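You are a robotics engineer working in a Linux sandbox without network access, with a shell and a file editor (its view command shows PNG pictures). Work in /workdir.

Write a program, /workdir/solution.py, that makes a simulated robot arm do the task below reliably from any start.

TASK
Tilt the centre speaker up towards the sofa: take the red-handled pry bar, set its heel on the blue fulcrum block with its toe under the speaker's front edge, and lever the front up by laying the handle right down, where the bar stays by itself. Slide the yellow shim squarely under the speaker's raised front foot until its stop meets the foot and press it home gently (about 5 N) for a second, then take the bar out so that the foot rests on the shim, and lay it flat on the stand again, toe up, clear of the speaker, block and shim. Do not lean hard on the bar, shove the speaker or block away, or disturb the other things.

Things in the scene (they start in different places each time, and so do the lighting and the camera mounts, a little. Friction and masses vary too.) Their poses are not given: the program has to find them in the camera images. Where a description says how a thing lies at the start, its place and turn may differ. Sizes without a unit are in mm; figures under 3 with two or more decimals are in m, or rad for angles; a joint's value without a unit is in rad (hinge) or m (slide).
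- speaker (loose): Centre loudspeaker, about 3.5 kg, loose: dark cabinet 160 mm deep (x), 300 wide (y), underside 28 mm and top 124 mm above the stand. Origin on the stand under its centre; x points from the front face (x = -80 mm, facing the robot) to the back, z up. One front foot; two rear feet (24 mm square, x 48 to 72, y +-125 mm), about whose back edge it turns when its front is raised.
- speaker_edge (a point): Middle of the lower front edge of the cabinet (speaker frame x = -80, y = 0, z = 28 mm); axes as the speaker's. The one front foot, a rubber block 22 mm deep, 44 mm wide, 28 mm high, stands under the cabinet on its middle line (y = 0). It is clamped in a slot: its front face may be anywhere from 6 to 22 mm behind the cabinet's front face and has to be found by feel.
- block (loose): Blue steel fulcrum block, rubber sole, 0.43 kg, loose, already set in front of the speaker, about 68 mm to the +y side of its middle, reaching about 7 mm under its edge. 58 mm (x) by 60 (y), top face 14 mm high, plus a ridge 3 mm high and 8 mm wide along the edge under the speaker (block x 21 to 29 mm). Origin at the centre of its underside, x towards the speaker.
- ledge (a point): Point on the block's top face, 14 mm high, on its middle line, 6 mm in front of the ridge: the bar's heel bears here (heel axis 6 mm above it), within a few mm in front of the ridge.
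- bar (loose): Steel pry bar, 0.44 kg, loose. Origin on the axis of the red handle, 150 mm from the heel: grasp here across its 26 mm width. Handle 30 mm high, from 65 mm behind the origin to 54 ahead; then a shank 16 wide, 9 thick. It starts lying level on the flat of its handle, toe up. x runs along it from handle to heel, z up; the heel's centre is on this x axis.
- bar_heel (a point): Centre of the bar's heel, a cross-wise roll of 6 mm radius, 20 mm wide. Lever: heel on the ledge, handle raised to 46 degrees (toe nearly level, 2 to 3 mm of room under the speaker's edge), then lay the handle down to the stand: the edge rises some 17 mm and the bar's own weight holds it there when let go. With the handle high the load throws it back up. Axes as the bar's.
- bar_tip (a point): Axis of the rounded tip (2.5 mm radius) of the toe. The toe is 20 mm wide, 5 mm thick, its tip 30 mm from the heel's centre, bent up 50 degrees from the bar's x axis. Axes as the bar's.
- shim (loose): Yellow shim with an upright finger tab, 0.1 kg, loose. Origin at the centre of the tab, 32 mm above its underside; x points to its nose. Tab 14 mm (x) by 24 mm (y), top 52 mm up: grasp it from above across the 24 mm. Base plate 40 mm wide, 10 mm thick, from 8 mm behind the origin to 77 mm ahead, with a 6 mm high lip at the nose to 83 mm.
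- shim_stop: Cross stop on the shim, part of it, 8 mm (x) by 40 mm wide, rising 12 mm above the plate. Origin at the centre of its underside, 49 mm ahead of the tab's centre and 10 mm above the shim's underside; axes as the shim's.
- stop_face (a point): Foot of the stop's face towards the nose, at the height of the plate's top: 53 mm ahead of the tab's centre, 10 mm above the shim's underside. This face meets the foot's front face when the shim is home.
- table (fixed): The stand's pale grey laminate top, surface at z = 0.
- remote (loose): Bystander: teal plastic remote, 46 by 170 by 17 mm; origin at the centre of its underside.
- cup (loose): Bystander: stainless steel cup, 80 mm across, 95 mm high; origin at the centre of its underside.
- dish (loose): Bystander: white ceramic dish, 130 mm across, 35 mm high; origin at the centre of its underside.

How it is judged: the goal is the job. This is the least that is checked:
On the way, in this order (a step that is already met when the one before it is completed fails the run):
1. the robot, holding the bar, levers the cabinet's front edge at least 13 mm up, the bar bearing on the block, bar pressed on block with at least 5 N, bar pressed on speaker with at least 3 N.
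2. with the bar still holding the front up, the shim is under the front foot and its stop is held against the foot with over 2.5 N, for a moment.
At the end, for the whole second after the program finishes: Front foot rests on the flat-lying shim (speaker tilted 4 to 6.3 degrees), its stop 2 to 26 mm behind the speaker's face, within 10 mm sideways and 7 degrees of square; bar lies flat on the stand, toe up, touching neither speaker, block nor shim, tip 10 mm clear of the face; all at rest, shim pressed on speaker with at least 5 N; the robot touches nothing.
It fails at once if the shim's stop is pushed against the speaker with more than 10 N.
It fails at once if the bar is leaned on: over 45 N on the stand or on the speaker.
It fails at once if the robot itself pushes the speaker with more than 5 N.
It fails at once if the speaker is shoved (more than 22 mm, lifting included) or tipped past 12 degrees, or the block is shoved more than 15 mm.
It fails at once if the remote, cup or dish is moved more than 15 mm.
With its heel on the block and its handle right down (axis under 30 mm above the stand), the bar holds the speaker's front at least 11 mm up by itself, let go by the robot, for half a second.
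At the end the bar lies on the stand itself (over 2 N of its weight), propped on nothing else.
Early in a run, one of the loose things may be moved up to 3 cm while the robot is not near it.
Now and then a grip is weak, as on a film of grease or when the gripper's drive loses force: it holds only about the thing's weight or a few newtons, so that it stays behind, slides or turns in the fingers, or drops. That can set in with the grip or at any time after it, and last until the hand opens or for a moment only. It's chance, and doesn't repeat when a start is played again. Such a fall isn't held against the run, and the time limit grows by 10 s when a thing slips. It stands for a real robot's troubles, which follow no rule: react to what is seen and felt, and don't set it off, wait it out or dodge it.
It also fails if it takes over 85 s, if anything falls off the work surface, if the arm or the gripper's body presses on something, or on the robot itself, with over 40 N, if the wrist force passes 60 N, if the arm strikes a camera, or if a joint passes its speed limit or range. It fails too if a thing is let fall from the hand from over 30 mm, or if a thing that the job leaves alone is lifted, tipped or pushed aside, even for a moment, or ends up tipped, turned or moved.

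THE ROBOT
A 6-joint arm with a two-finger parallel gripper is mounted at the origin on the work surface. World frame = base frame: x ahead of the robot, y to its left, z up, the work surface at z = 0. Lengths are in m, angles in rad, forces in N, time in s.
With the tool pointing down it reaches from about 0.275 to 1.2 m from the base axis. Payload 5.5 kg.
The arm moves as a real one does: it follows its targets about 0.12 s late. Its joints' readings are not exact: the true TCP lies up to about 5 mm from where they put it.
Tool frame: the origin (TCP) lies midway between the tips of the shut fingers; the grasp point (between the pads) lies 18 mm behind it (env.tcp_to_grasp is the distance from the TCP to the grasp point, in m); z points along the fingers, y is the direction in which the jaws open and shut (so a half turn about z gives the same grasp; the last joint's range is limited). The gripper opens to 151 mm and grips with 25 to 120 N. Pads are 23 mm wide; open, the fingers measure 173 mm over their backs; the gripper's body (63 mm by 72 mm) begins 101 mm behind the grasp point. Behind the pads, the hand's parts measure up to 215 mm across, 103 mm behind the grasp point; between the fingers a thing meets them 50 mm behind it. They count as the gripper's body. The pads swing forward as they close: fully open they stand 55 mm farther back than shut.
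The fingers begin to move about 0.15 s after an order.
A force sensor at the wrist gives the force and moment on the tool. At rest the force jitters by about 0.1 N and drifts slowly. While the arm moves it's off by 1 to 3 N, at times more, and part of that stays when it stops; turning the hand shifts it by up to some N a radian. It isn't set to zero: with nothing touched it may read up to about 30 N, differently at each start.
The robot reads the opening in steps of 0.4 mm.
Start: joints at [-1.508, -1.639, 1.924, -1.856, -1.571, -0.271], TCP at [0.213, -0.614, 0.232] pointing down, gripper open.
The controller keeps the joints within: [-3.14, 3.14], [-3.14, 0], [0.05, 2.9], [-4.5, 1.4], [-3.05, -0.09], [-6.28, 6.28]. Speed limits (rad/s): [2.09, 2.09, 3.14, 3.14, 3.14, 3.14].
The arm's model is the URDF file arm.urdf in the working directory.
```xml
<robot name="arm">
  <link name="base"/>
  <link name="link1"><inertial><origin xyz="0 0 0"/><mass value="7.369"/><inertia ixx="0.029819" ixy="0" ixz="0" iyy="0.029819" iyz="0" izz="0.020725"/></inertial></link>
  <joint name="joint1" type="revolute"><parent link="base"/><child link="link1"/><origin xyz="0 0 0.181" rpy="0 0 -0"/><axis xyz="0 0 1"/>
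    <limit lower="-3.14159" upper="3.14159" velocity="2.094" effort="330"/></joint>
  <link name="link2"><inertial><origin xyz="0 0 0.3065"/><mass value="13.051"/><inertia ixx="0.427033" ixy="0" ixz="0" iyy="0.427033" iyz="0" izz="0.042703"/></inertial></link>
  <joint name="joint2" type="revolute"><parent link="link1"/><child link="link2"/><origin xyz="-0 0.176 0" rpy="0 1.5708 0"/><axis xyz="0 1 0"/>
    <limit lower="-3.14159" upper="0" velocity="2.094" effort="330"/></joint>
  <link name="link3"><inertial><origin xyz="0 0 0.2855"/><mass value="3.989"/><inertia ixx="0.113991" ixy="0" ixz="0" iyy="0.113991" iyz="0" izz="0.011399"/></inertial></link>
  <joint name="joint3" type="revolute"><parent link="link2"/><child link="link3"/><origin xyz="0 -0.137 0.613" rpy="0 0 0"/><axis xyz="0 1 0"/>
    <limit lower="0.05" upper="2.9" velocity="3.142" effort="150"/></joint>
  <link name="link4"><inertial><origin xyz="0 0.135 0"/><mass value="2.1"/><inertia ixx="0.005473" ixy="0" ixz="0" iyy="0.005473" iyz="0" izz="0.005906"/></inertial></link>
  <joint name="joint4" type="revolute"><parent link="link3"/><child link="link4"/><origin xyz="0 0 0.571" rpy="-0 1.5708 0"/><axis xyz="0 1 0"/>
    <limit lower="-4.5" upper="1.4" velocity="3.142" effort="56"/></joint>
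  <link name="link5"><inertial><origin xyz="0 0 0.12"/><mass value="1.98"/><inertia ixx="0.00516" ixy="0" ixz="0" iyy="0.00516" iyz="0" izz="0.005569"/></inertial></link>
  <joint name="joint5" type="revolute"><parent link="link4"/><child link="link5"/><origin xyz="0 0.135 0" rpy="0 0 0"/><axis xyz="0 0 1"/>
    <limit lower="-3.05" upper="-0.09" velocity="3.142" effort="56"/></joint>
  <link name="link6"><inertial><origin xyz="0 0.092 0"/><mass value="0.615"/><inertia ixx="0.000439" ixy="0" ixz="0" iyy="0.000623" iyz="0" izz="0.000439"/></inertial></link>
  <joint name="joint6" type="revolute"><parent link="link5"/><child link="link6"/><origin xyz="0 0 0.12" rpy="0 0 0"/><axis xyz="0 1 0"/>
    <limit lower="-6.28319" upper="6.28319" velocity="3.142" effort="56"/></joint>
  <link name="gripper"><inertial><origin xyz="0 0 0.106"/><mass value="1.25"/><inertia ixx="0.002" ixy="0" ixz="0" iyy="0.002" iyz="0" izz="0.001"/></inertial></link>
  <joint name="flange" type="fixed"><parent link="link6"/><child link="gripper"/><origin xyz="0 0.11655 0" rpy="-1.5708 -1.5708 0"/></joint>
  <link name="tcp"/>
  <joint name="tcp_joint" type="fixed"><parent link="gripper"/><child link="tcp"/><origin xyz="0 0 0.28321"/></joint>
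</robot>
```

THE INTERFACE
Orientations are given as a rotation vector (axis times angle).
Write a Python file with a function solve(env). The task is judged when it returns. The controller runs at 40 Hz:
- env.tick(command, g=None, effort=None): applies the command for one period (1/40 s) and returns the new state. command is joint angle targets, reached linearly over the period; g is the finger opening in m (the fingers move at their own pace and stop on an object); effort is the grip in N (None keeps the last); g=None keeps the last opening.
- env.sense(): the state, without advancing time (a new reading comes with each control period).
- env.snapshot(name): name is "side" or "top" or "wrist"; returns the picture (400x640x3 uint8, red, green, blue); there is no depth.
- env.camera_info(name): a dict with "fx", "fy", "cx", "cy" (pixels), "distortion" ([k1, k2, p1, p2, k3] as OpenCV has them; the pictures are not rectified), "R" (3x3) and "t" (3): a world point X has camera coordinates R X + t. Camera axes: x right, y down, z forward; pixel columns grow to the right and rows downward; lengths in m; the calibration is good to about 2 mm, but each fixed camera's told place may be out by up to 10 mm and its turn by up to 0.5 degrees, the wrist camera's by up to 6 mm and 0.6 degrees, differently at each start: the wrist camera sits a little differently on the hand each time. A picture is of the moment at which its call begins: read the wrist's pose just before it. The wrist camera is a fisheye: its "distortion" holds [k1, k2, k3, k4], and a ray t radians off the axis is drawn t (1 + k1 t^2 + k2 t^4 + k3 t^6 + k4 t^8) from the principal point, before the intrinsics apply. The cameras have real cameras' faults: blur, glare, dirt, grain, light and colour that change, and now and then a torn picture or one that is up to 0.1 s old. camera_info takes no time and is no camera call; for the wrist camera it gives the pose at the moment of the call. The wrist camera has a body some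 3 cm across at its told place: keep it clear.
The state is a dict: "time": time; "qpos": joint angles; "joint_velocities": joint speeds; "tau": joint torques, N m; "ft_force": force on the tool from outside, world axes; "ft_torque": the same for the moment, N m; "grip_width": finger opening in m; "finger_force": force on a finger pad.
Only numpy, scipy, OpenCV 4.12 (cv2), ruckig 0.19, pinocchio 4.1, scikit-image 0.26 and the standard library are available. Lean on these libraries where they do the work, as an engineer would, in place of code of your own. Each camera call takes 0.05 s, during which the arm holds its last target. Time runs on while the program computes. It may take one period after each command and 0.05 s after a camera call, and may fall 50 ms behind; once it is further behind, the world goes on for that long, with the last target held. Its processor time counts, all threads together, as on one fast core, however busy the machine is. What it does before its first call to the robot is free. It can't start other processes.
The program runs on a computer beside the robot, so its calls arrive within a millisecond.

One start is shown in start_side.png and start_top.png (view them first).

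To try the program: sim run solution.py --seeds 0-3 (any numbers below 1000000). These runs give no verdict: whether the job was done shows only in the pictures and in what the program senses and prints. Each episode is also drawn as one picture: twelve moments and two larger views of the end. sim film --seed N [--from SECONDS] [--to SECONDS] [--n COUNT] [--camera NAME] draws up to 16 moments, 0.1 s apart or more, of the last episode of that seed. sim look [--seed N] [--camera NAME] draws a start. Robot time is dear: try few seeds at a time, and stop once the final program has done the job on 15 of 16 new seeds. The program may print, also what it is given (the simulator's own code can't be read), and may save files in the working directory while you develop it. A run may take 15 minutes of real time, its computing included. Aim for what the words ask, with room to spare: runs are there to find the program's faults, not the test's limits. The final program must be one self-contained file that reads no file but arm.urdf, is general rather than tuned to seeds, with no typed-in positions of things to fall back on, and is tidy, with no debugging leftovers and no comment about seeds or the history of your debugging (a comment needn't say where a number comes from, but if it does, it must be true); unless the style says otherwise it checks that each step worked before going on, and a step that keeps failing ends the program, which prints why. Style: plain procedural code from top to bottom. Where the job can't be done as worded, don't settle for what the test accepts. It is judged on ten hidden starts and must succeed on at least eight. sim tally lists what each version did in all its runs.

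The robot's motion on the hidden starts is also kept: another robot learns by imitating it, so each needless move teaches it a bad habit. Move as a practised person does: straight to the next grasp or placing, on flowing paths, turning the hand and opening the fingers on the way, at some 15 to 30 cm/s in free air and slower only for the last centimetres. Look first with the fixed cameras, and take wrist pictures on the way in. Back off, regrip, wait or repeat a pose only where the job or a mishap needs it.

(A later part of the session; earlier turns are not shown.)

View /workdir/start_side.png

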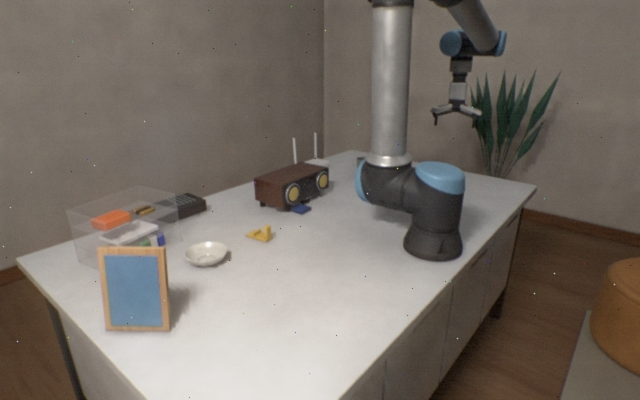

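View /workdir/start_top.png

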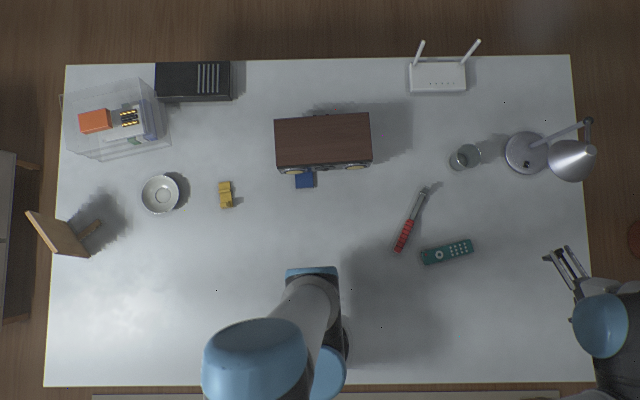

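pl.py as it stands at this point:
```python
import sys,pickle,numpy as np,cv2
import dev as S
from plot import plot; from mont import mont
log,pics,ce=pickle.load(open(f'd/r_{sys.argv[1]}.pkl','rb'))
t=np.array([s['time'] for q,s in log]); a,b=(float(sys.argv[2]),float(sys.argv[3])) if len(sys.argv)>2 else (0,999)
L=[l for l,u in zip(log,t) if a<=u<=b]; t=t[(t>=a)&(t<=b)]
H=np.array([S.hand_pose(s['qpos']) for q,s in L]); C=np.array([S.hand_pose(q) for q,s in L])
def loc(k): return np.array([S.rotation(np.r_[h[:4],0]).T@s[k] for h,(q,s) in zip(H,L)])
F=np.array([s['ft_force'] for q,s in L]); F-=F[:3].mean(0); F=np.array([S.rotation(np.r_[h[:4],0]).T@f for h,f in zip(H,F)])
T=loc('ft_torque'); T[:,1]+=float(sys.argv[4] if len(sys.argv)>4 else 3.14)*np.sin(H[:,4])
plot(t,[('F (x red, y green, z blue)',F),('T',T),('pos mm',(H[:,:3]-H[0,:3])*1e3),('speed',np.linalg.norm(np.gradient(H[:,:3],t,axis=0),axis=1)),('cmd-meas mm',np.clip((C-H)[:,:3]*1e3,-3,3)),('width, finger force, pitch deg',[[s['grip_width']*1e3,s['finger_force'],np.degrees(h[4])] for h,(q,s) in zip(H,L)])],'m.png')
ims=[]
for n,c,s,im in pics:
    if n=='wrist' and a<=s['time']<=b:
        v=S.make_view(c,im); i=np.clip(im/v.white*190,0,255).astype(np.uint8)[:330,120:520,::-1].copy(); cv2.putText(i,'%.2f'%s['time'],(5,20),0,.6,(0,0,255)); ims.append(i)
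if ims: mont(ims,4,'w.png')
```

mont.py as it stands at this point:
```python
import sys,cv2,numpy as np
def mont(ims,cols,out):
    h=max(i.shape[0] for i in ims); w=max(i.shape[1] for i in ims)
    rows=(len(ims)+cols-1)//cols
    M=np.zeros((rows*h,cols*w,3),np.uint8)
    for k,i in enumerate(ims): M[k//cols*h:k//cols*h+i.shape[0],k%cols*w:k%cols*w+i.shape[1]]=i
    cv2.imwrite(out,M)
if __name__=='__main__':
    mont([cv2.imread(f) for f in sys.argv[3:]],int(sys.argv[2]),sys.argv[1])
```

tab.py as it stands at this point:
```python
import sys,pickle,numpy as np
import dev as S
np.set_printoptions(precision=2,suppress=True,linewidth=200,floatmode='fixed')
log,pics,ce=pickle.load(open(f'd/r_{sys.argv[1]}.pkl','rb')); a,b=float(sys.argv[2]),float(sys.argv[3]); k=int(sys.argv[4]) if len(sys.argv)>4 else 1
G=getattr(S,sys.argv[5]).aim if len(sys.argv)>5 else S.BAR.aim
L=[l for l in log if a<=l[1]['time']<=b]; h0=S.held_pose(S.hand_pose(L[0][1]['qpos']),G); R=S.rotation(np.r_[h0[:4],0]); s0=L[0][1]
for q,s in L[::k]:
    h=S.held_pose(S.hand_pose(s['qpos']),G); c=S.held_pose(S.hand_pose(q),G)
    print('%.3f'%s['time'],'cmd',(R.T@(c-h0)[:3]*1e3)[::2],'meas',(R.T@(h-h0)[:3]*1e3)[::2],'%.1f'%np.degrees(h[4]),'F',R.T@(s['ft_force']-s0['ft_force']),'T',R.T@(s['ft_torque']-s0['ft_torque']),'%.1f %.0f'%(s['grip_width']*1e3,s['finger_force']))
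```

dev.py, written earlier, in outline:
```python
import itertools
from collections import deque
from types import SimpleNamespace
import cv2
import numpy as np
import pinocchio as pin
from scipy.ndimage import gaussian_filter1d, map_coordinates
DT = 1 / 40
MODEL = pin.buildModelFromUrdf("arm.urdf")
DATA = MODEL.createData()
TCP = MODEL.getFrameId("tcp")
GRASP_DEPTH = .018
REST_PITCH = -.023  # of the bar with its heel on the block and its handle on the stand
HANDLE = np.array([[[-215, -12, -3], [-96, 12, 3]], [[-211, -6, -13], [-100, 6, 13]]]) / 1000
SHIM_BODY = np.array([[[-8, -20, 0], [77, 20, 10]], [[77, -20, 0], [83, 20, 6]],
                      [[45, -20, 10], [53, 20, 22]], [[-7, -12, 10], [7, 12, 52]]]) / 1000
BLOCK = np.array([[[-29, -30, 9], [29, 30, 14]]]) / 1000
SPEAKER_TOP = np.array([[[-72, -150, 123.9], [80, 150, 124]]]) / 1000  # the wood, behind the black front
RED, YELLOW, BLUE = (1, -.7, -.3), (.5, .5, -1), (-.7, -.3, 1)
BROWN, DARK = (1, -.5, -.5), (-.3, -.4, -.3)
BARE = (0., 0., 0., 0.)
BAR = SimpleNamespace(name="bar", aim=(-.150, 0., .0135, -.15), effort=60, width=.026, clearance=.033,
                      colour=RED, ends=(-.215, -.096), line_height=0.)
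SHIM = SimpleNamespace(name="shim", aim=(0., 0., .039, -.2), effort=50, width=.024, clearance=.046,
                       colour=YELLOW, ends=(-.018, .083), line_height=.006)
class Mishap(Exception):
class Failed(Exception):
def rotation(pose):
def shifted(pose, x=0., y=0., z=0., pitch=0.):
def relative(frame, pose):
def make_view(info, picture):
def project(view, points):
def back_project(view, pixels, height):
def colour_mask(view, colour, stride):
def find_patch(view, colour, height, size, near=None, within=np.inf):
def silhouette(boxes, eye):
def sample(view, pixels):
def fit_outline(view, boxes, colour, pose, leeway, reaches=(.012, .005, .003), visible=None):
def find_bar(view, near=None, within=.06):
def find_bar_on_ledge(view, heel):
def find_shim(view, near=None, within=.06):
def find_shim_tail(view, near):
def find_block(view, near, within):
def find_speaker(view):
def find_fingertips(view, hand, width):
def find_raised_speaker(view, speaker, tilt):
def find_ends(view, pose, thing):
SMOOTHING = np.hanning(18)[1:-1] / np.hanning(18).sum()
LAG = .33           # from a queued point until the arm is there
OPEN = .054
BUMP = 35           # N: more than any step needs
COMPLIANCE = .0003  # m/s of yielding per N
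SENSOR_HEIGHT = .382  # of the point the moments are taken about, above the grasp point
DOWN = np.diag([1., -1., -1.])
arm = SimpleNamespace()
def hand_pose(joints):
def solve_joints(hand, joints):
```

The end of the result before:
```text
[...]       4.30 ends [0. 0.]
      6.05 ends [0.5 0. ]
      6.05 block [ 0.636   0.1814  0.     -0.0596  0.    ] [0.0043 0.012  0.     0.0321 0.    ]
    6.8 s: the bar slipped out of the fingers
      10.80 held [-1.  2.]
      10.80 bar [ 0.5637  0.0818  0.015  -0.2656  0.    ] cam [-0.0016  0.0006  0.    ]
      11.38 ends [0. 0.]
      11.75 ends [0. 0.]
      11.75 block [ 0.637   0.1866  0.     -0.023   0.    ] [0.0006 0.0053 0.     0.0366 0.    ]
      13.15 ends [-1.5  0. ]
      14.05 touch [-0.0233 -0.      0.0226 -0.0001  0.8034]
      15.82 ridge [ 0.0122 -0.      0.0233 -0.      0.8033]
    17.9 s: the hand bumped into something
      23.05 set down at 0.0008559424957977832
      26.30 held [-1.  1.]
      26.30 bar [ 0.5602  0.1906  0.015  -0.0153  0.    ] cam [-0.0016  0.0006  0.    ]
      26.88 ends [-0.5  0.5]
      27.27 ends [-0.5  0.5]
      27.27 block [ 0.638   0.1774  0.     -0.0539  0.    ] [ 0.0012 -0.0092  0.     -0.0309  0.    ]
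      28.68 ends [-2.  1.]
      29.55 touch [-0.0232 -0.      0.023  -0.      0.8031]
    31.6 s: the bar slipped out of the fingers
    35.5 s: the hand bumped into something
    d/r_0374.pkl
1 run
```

```bash
cd /workdir; python3 pl.py 2373 5 9 3.29; cp w.png w2.png; python3 pl.py 0374 5 36 3.29; python3 mont.py w3.png 1 w2.png;  python3 tab.py 0374 17.2 18.2 2
```

View /workdir/w2.png

View /workdir/w.png

View /workdir/m.png

```text
17.200 cmd [1.00 0.82] meas [0.00 0.00] 18.8 F [0.00 0.00 0.00] T [0.00 0.00 0.00] 22.8 62
17.250 cmd [0.93 0.84] meas [-0.14 -0.11] 17.5 F [-0.36 -0.35 -0.76] T [-0.03  0.09 -0.02] 22.8 62
17.300 cmd [0.86 0.85] meas [-0.22 -0.12] 16.2 F [-0.34  0.29 -0.50] T [-0.00  0.19 -0.01] 22.8 62
17.350 cmd [0.80 0.85] meas [-0.29 -0.16] 15.0 F [-0.53  0.44 -1.65] T [ 0.02  0.29 -0.00] 22.8 62
17.400 cmd [0.72 0.84] meas [-0.38 -0.22] 13.7 F [-2.19 -0.04 -1.87] T [ 0.03  0.40 -0.01] 22.8 62
17.450 cmd [0.63 0.83] meas [-0.48 -0.29] 12.4 F [-1.71 -0.57 -3.12] T [ 0.03  0.53 -0.02] 22.8 62
17.500 cmd [0.63 0.79] meas [-0.59 -0.37] 11.2 F [-2.63 -0.07 -5.03] T [0.05 0.61 0.00] 22.8 62
17.550 cmd [0.62 0.75] meas [-0.68 -0.48] 9.9 F [-2.12  1.00 -3.59] T [ 0.06  0.81 -0.00] 22.8 62
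17.600 cmd [0.60 0.71] meas [-0.81 -0.66] 8.6 F [-3.12 -0.49 -3.62] T [0.07 0.97 0.00] 22.8 62
17.650 cmd [0.59 0.68] meas [-0.90 -0.74] 7.4 F [-2.39 -0.14 -3.96] T [ 0.06  1.06 -0.00] 22.8 62
17.700 cmd [0.57 0.65] meas [-0.98 -0.87] 6.2 F [-2.92  0.27 -4.14] T [0.06 1.13 0.01] 22.8 62
17.750 cmd [0.56 0.62] meas [-1.07 -0.97] 5.1 F [-0.75  1.09 -4.66] T [ 0.02  0.58 -0.02] 22.8 61
17.800 cmd [0.56 0.59] meas [-1.00 -0.94] 4.1 F [-0.79  0.74 -5.26] T [ 0.03  0.65 -0.00] 22.8 61
17.850 cmd [0.56 0.56] meas [-0.98 -0.96] 3.2 F [-1.65  0.44 -6.91] T [0.03 0.67 0.01] 22.8 61
17.900 cmd [0.55 0.53] meas [-0.69 -0.62] 2.2 F [-17.11  -0.43  35.66] T [0.23 5.71 0.02] 23.2 87
17.950 cmd [-1.01 -0.06] meas [0.78 1.16] 1.3 F [-12.16   0.11  49.39] T [0.67 3.17 0.10] 23.2 97
18.000 cmd [-1.28  0.71] meas [0.53 1.31] 1.5 F [10.14  0.91  9.78] T [ 0.64 -3.38  0.01] 22.8 72
18.050 cmd [-1.26  1.00] meas [0.30 1.46] 1.8 F [19.20  0.83 -8.13] T [ 0.33 -6.10  0.06] 22.8 62
18.100 cmd [-1.07  1.02] meas [-0.01  1.56] 2.2 F [ 19.88   0.75 -12.39] T [ 0.11 -6.60  0.12] 22.8 61
18.150 cmd [-0.86  0.97] meas [-0.20  1.57] 2.6 F [ 18.46   0.97 -12.17] T [ 0.13 -6.47  0.15] 22.8 61
18.200 cmd [-0.67  0.92] meas [-0.41  1.37] 3.2 F [ 17.50  -0.01 -11.94] T [ 0.08 -5.83  0.11] 22.8 61
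```

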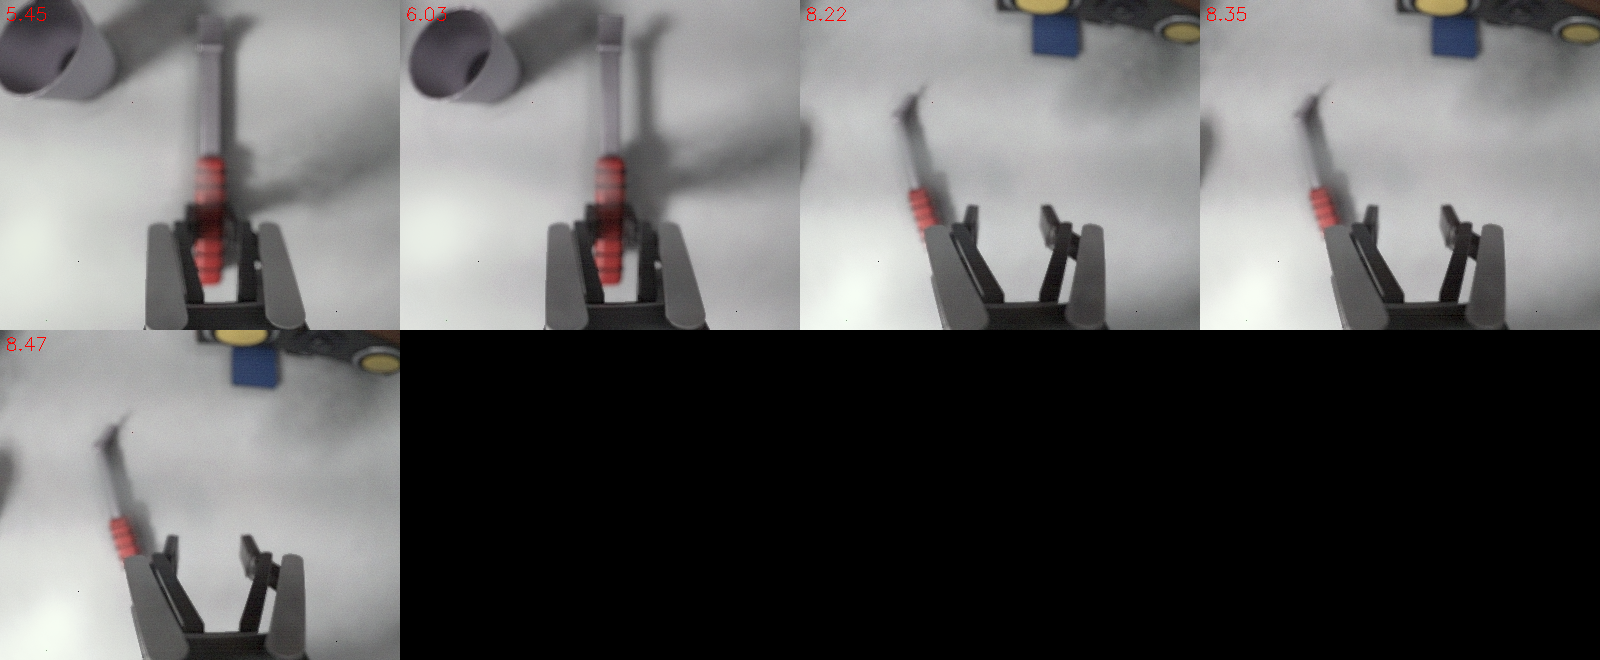

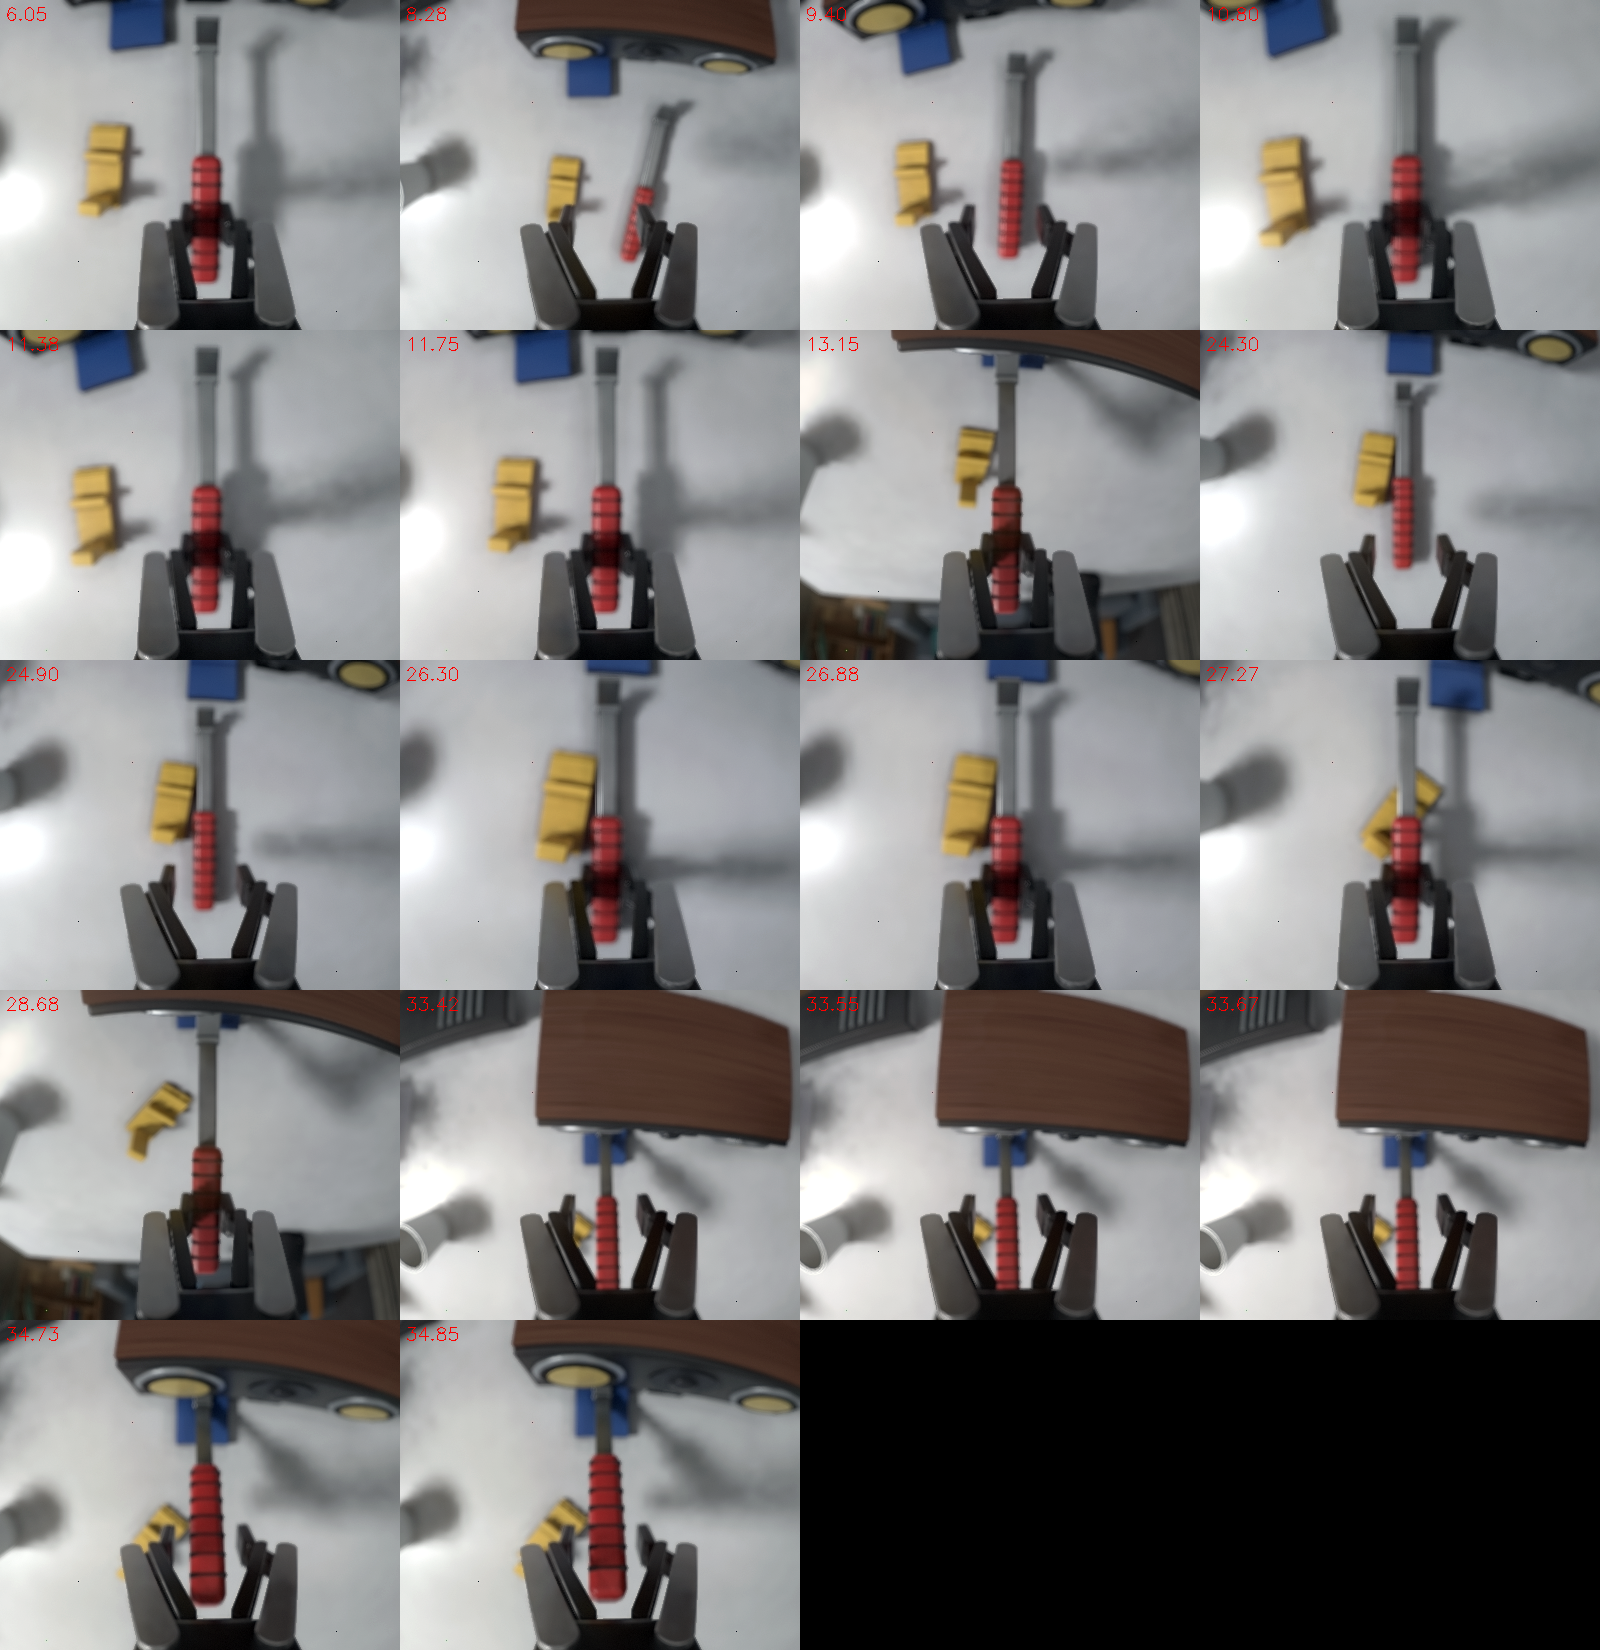

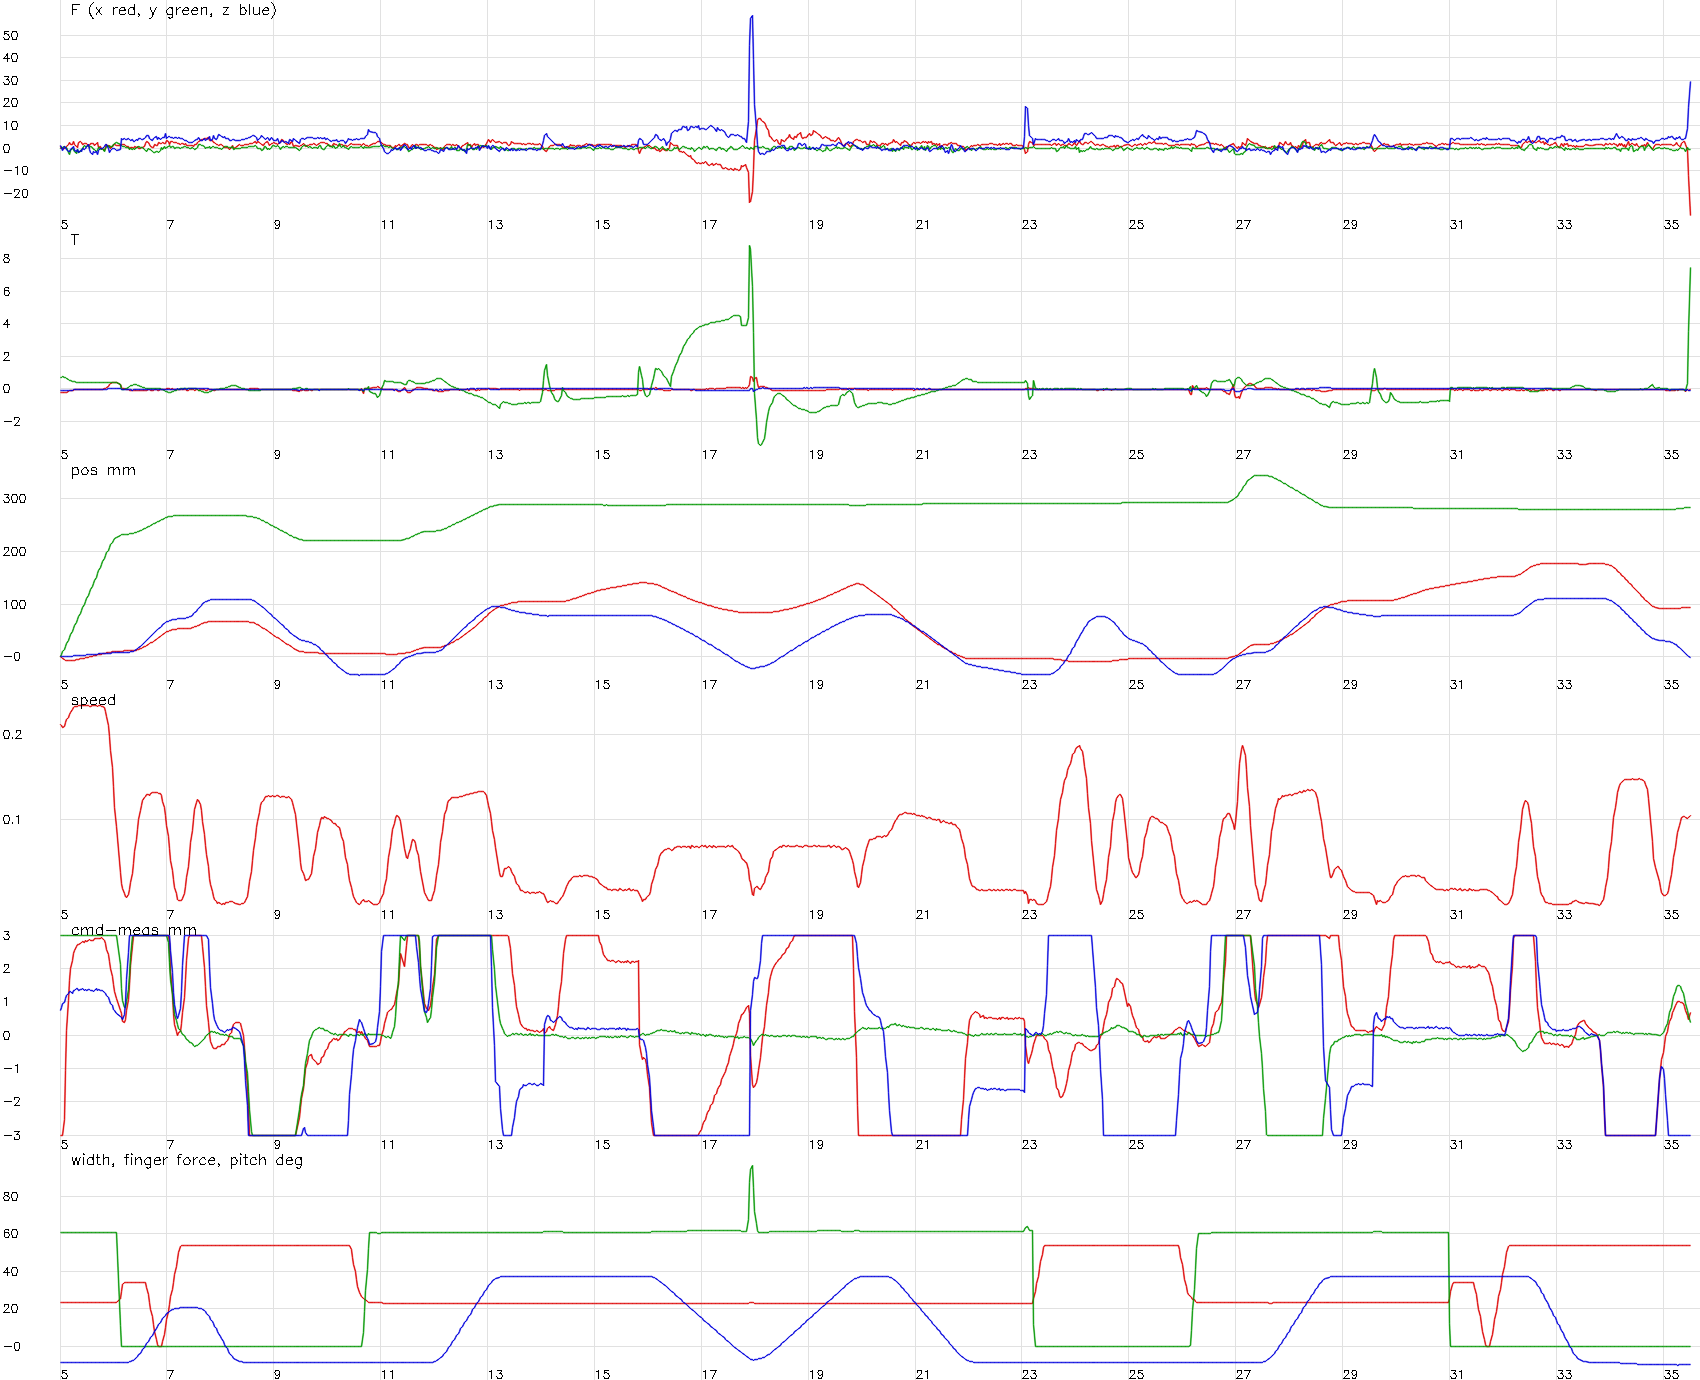

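```bash
cd /workdir; rm -f looks.txt; for s in 7 $(seq 100 147); do echo "$s $(sim look --seed $s --camera top | cut -d' ' -f2)" >> looks.txt; done
cat > t10.py <<'E'
import dev as S,pickle,numpy as np,cv2
from mont import mont
np.set_printoptions(precision=0,suppress=True)
info=pickle.load(open('d/r_0374.pkl','rb'))[1][0][1]; ims=[]
for l in open('looks.txt'):
    s,f=l.split(); im=cv2.imread(f); v=S.make_view(info,im[...,::-1].copy())
    if not S.survey(v): print(s,'MISSING',S.scene.missing); continue
    sc=S.scene; r=lambda a,b:S.relative(a,b)[[0,1,3]]*[1e3,1e3,57.3]
    print(s,'spk',sc.speaker[[0,1,3]]*[1e3,1e3,57.3],'blk',r(sc.speaker,sc.block),'shim',r(sc.block,sc.shim),'bar',r(sc.block,sc.bar), 'yaws',np.degrees([sc.shim[3],sc.bar[3]]))
    ims.append(im[70:290,110:530])
mont(ims[:25],5,'m.png'); mont(ims[25:],5,'m2.png')
E
python3 t10.py
```

View /workdir/m.png

```text
7 spk [723.  85.  -6.] blk [-100.   75.    1.] shim [-219.   32.   -7.] bar [  57. -404.  -10.] yaws [-12. -16.]
100 spk [758. -43.  -8.] blk [-95.  70.   1.] shim [ -58. -266.   19.] bar [-63. 182. -16.] yaws [ 13. -22.]
101 spk [ 769. -121.    3.] blk [-101.   76.   -1.] shim [-212. -300.   -4.] bar [-31. 171. -19.] yaws [ -1. -16.]
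102 spk [713. 118.  -1.] blk [-95.  67.  -0.] shim [-148.   27.    5.] bar [  43. -340.   21.] yaws [ 3. 19.]
103 MISSING ['block']
104 spk [714.  35.  -7.] blk [-99.  75.  -1.] shim [ -75. -354.   -4.] bar [-38. 140.   5.] yaws [-12.  -3.]
105 spk [761.  66.   1.] blk [-101.   65.   -0.] shim [-170.  143.    1.] bar [ -89. -485.   -9.] yaws [ 2. -8.]
106 spk [701.  14.   3.] blk [-95.  62.  -1.] shim [-212. -262.    9.] bar [-11. 156.  -6.] yaws [11. -4.]
107 spk [706.  25.   7.] blk [-95.  62.   2.] shim [-241. -216.   10.] bar [ -1. 153. -23.] yaws [ 19. -14.]
108 spk [690.  51.  -3.] blk [-102.   63.    2.] shim [-132.  214.   -6.] bar [ -57. -274.   11.] yaws [-7. 10.]
109 spk [681. 130.  -4.] blk [-99.  68.   0.] shim [-166. -531.    1.] bar [-103.  150.   26.] yaws [-2. 22.]
110 spk [673. 112.   2.] blk [-100.   75.    1.] shim [-238. -447.   14.] bar [-48. 192.   8.] yaws [17. 11.]
111 spk [673.  43.   6.] blk [-94.  63.   2.] shim [-153. -327.   10.] bar [-13. 192.  11.] yaws [19. 19.]
112 spk [668. 184. -10.] blk [-99.  70.  -2.] shim [-134.   60.   11.] bar [ 150. -352.   39.] yaws [-1. 27.]
113 spk [719.   4.   4.] blk [-96.  75.  -1.] shim [-166.  190.   -4.] bar [ -35. -240.   -0.] yaws [-0.  3.]
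114 spk [772. -84.   6.] blk [-99.  72.   1.] shim [-49. 365.   1.] bar [ -76. -305.  -19.] yaws [  7. -13.]
115 spk [763.  46.  10.] blk [-102.   63.   -1.] shim [-143. -265.   13.] bar [-44. 104. -17.] yaws [23. -8.]
116 MISSING ['speaker', 'block', 'shim']
117 spk [699. -57.  -1.] blk [-99.  66.   0.] shim [ -46. -357.   -2.] bar [-100.  223.    1.] yaws [-3.  0.]
118 spk [759. -36.  -3.] blk [-97.  61.   2.] shim [-170.  283.   18.] bar [-101. -171.   18.] yaws [17. 18.]
119 spk [763.   1.  -6.] blk [-97.  61.  -2.] shim [-168. -275.    3.] bar [-167.  262.   31.] yaws [-4. 23.]
120 spk [ 711. -123.    6.] blk [-95.  73.   0.] shim [-214. -216.   -9.] bar [ -4. 402.  10.] yaws [-3. 17.]
121 spk [699. -10.   4.] blk [-97.  73.   0.] shim [-231. -349.  -13.] bar [-85. 394.  21.] yaws [-8. 26.]
122 MISSING ['shim']
123 MISSING ['speaker', 'block', 'bar']
124 spk [747. -47.   8.] blk [-98.  74.   0.] shim [-209.  266.   -5.] bar [-152. -273.  -29.] yaws [  3. -20.]
125 spk [677. -54.  -4.] blk [-100.   73.    2.] shim [-106. -335.  -14.] bar [-40. 179.  13.] yaws [-16.  11.]
126 spk [734.  40.  14.] blk [-97.  62.   2.] shim [-232. -378.  -39.] bar [-20. 160. -16.] yaws [-23.  -1.]
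127 MISSING ['speaker', 'block']
128 spk [754.  72.  -0.] blk [-97.  72.   1.] shim [-263.  121.   11.] bar [ -91. -319.    5.] yaws [12.  6.]
129 spk [654. -37.   5.] blk [-96.  63.   0.] shim [-175.  209.  -14.] bar [ -40. -219.    2.] yaws [-8.  7.]
130 spk [724. -13.  -1.] blk [-94.  66.  -1.] shim [-100. -214.   14.] bar [-59. 158.  -4.] yaws [12. -6.]
131 spk [698.  -6.  -7.] blk [-98.  75.   0.] shim [ -56. -439.  -14.] bar [-39.  87.  -2.] yaws [-21.  -8.]
132 spk [701.  18.  12.] blk [-98.  70.   2.] shim [-91. 302. -15.] bar [ -87. -274.   -0.] yaws [-2. 13.]
133 spk [738.   4.   5.] blk [-96.  61.   1.] shim [-92. 196.   3.] bar [ -35. -177.    7.] yaws [ 8. 12.]
134 spk [717. 110.   9.] blk [-98.  75.   1.] shim [-168.  131.  -36.] bar [-196. -491.  -19.] yaws [-27. -10.]
135 spk [682.  57.  13.] blk [-100.   64.    0.] shim [-129.  217.  -10.] bar [-132. -442.  -28.] yaws [  4. -14.]
136 spk [ 678. -124.   -1.] blk [-95.  70.  -1.] shim [-91. 222.  14.] bar [ -30. -238.   -6.] yaws [12. -8.]
137 spk [748.  35.  14.] blk [-97.  60.   1.] shim [-157.  182.  -32.] bar [ -77. -336.   -5.] yaws [-17.  10.]
138 spk [719.  99.  13.] blk [-94.  71.  -1.] shim [-229. -309.  -20.] bar [-74. 219. -21.] yaws [-8. -8.]
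139 spk [697.  64. -10.] blk [-93.  64.  -2.] shim [-185.   65.   18.] bar [  95. -269.   10.] yaws [ 7. -1.]
140 MISSING ['block']
141 spk [715. 114.  -5.] blk [-99.  70.  -2.] shim [ -63. -443.  -16.] bar [-97.  71.  -1.] yaws [-23.  -8.]
142 spk [675. -40.  13.] blk [-98.  76.  -1.] shim [-109. -205.  -27.] bar [ 97. 344.  -3.] yaws [-15.   9.]
143 spk [743. -29.   6.] blk [-100.  118.   -1.] shim [-201.  288.   37.] bar [-148. -407.  -14.] yaws [ 41. -10.]
144 MISSING ['bar']
145 spk [661. -66.  -4.] blk [-100.   71.    2.] shim [-175. -245.   16.] bar [-23. 213.  -4.] yaws [14. -6.]
146 spk [700. -79.  -2.] blk [-98.  65.   1.] shim [-207.  314.    2.] bar [ -72. -230.  -16.] yaws [  0. -17.]
147 spk [734. -25.   4.] blk [-95.  65.   1.] shim [-279.  229.    2.] bar [ -73. -348.  -10.] yaws [ 6. -6.]
```

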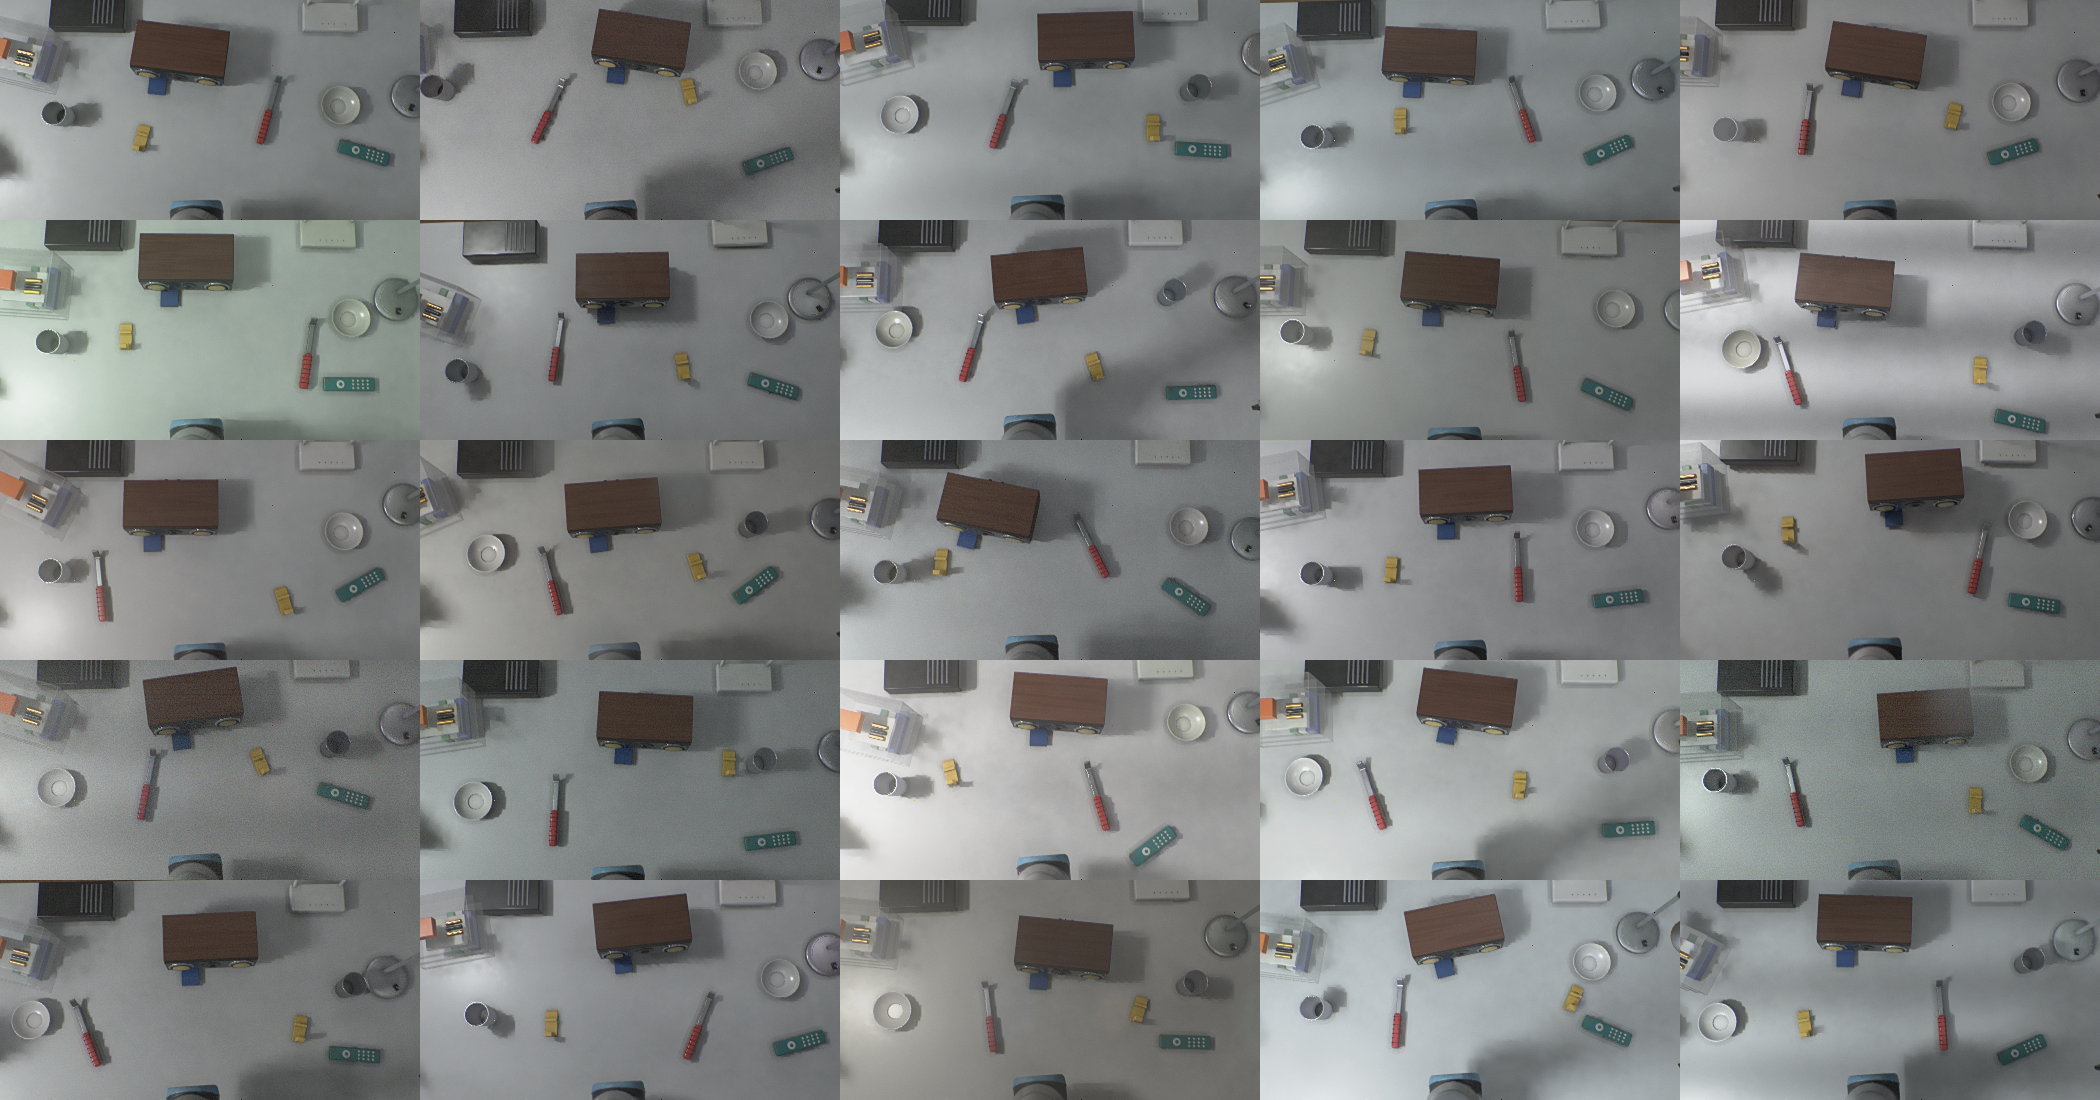

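```bash
cd /workdir; cat > t11.py <<'E'
import dev as S,pickle,numpy as np,cv2,sys
from mont import mont
info=pickle.load(open('d/r_0374.pkl','rb'))[1][0][1]; ims=[]
for l in open('looks.txt'):
    s,f=l.split()
    if s not in sys.argv: continue
    im=cv2.imread(f); v=S.make_view(info,im[...,::-1].copy()); m=np.zeros_like(im)
    for c,col in [(S.BROWN,(80,80,80)),(S.RED,(0,0,255)),(S.YELLOW,(0,255,255)),(S.BLUE,(255,100,0))]: m[S.colour_mask(v,c,1)]=col
    ims+=[im[50:300,90:560],m[50:300,90:560]]
mont(ims,4,'m.png')
E
python3 t11.py 103 116 122 123 127 140 143 144
```

View /workdir/m.png

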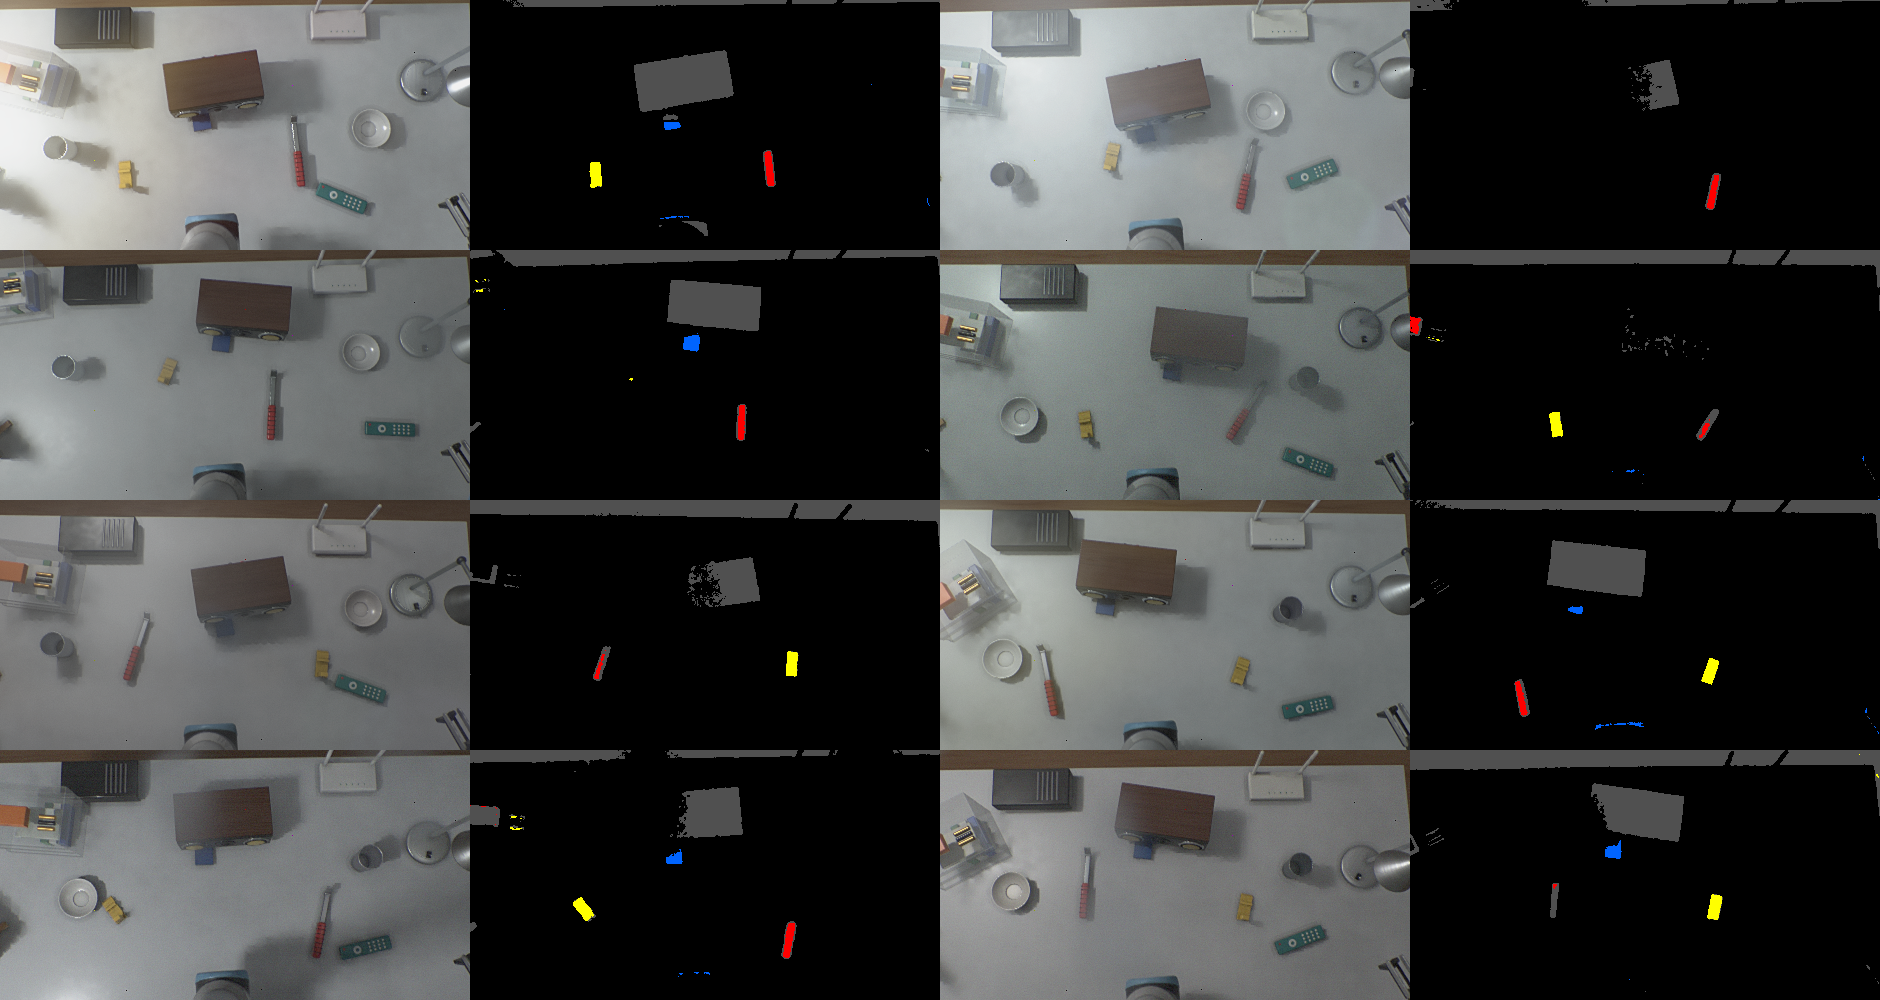

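```bash
cd /workdir; cat > t12.py <<'E'
import dev as S,pickle,numpy as np,cv2,glob
info=pickle.load(open('d/r_0374.pkl','rb'))[1][0][1]
V=[S.make_view(info,cv2.imread(l.split()[1])[...,::-1].copy()) for l in open('looks.txt')]
W=[S.make_view(p[1],p[3]) for f in glob.glob('d/r_*') for p in pickle.load(open(f,'rb'))[1][1::3]]
for name,VV in (('top',V),('wrist',W)):
  for n in ['RED','YELLOW','BLUE','BROWN']:
    A=[]
    for v in VV:
        m=S.colour_mask(v,getattr(S,n),1); m[:(90 if name=='top' else 0)]=0; m[265:]=0; m[:,:170]=0; m[:,500:]=0
        if m.sum()>100:
            l=np.log(v.image[m]/v.white+.03); c=np.median(np.c_[l[:,0]-l[:,1],l[:,1]-l[:,2]],0); A.append([np.degrees(np.arctan2(c[1],c[0])),np.hypot(*c)])
    print(name,n,np.percentile(A,[2,25,50,75,98],axis=0).T.round(2).tolist())
E
python3 t12.py
```

```text
top RED [[-3.49, -0.55, 0.29, 0.93, 4.63], [0.49, 0.62, 0.67, 0.7, 0.74]]
top YELLOW [[71.49, 73.16, 74.03, 74.45, 74.99], [0.45, 0.52, 0.57, 0.59, 0.62]]
top BLUE [[-127.68, -123.43, -122.26, -118.03, -111.47], [0.26, 0.32, 0.38, 0.41, 0.44]]
top BROWN [[15.02, 23.98, 26.39, 28.21, 31.15], [0.15, 0.23, 0.25, 0.27, 0.3]]
wrist RED [[-2.74, -0.05, 0.31, 1.11, 27.99], [0.42, 0.7, 0.84, 1.09, 1.49]]
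wrist YELLOW [[69.07, 74.44, 75.29, 75.97, 77.61], [0.39, 0.59, 0.69, 0.79, 1.05]]
wrist BLUE [[-136.82, -127.16, -123.33, -120.32, -90.0], [0.3, 0.49, 0.57, 0.7, 1.28]]
wrist BROWN [[-2.61, 0.0, 2.12, 27.73, 50.41], [0.24, 0.3, 0.38, 0.6, 1.25]]
```

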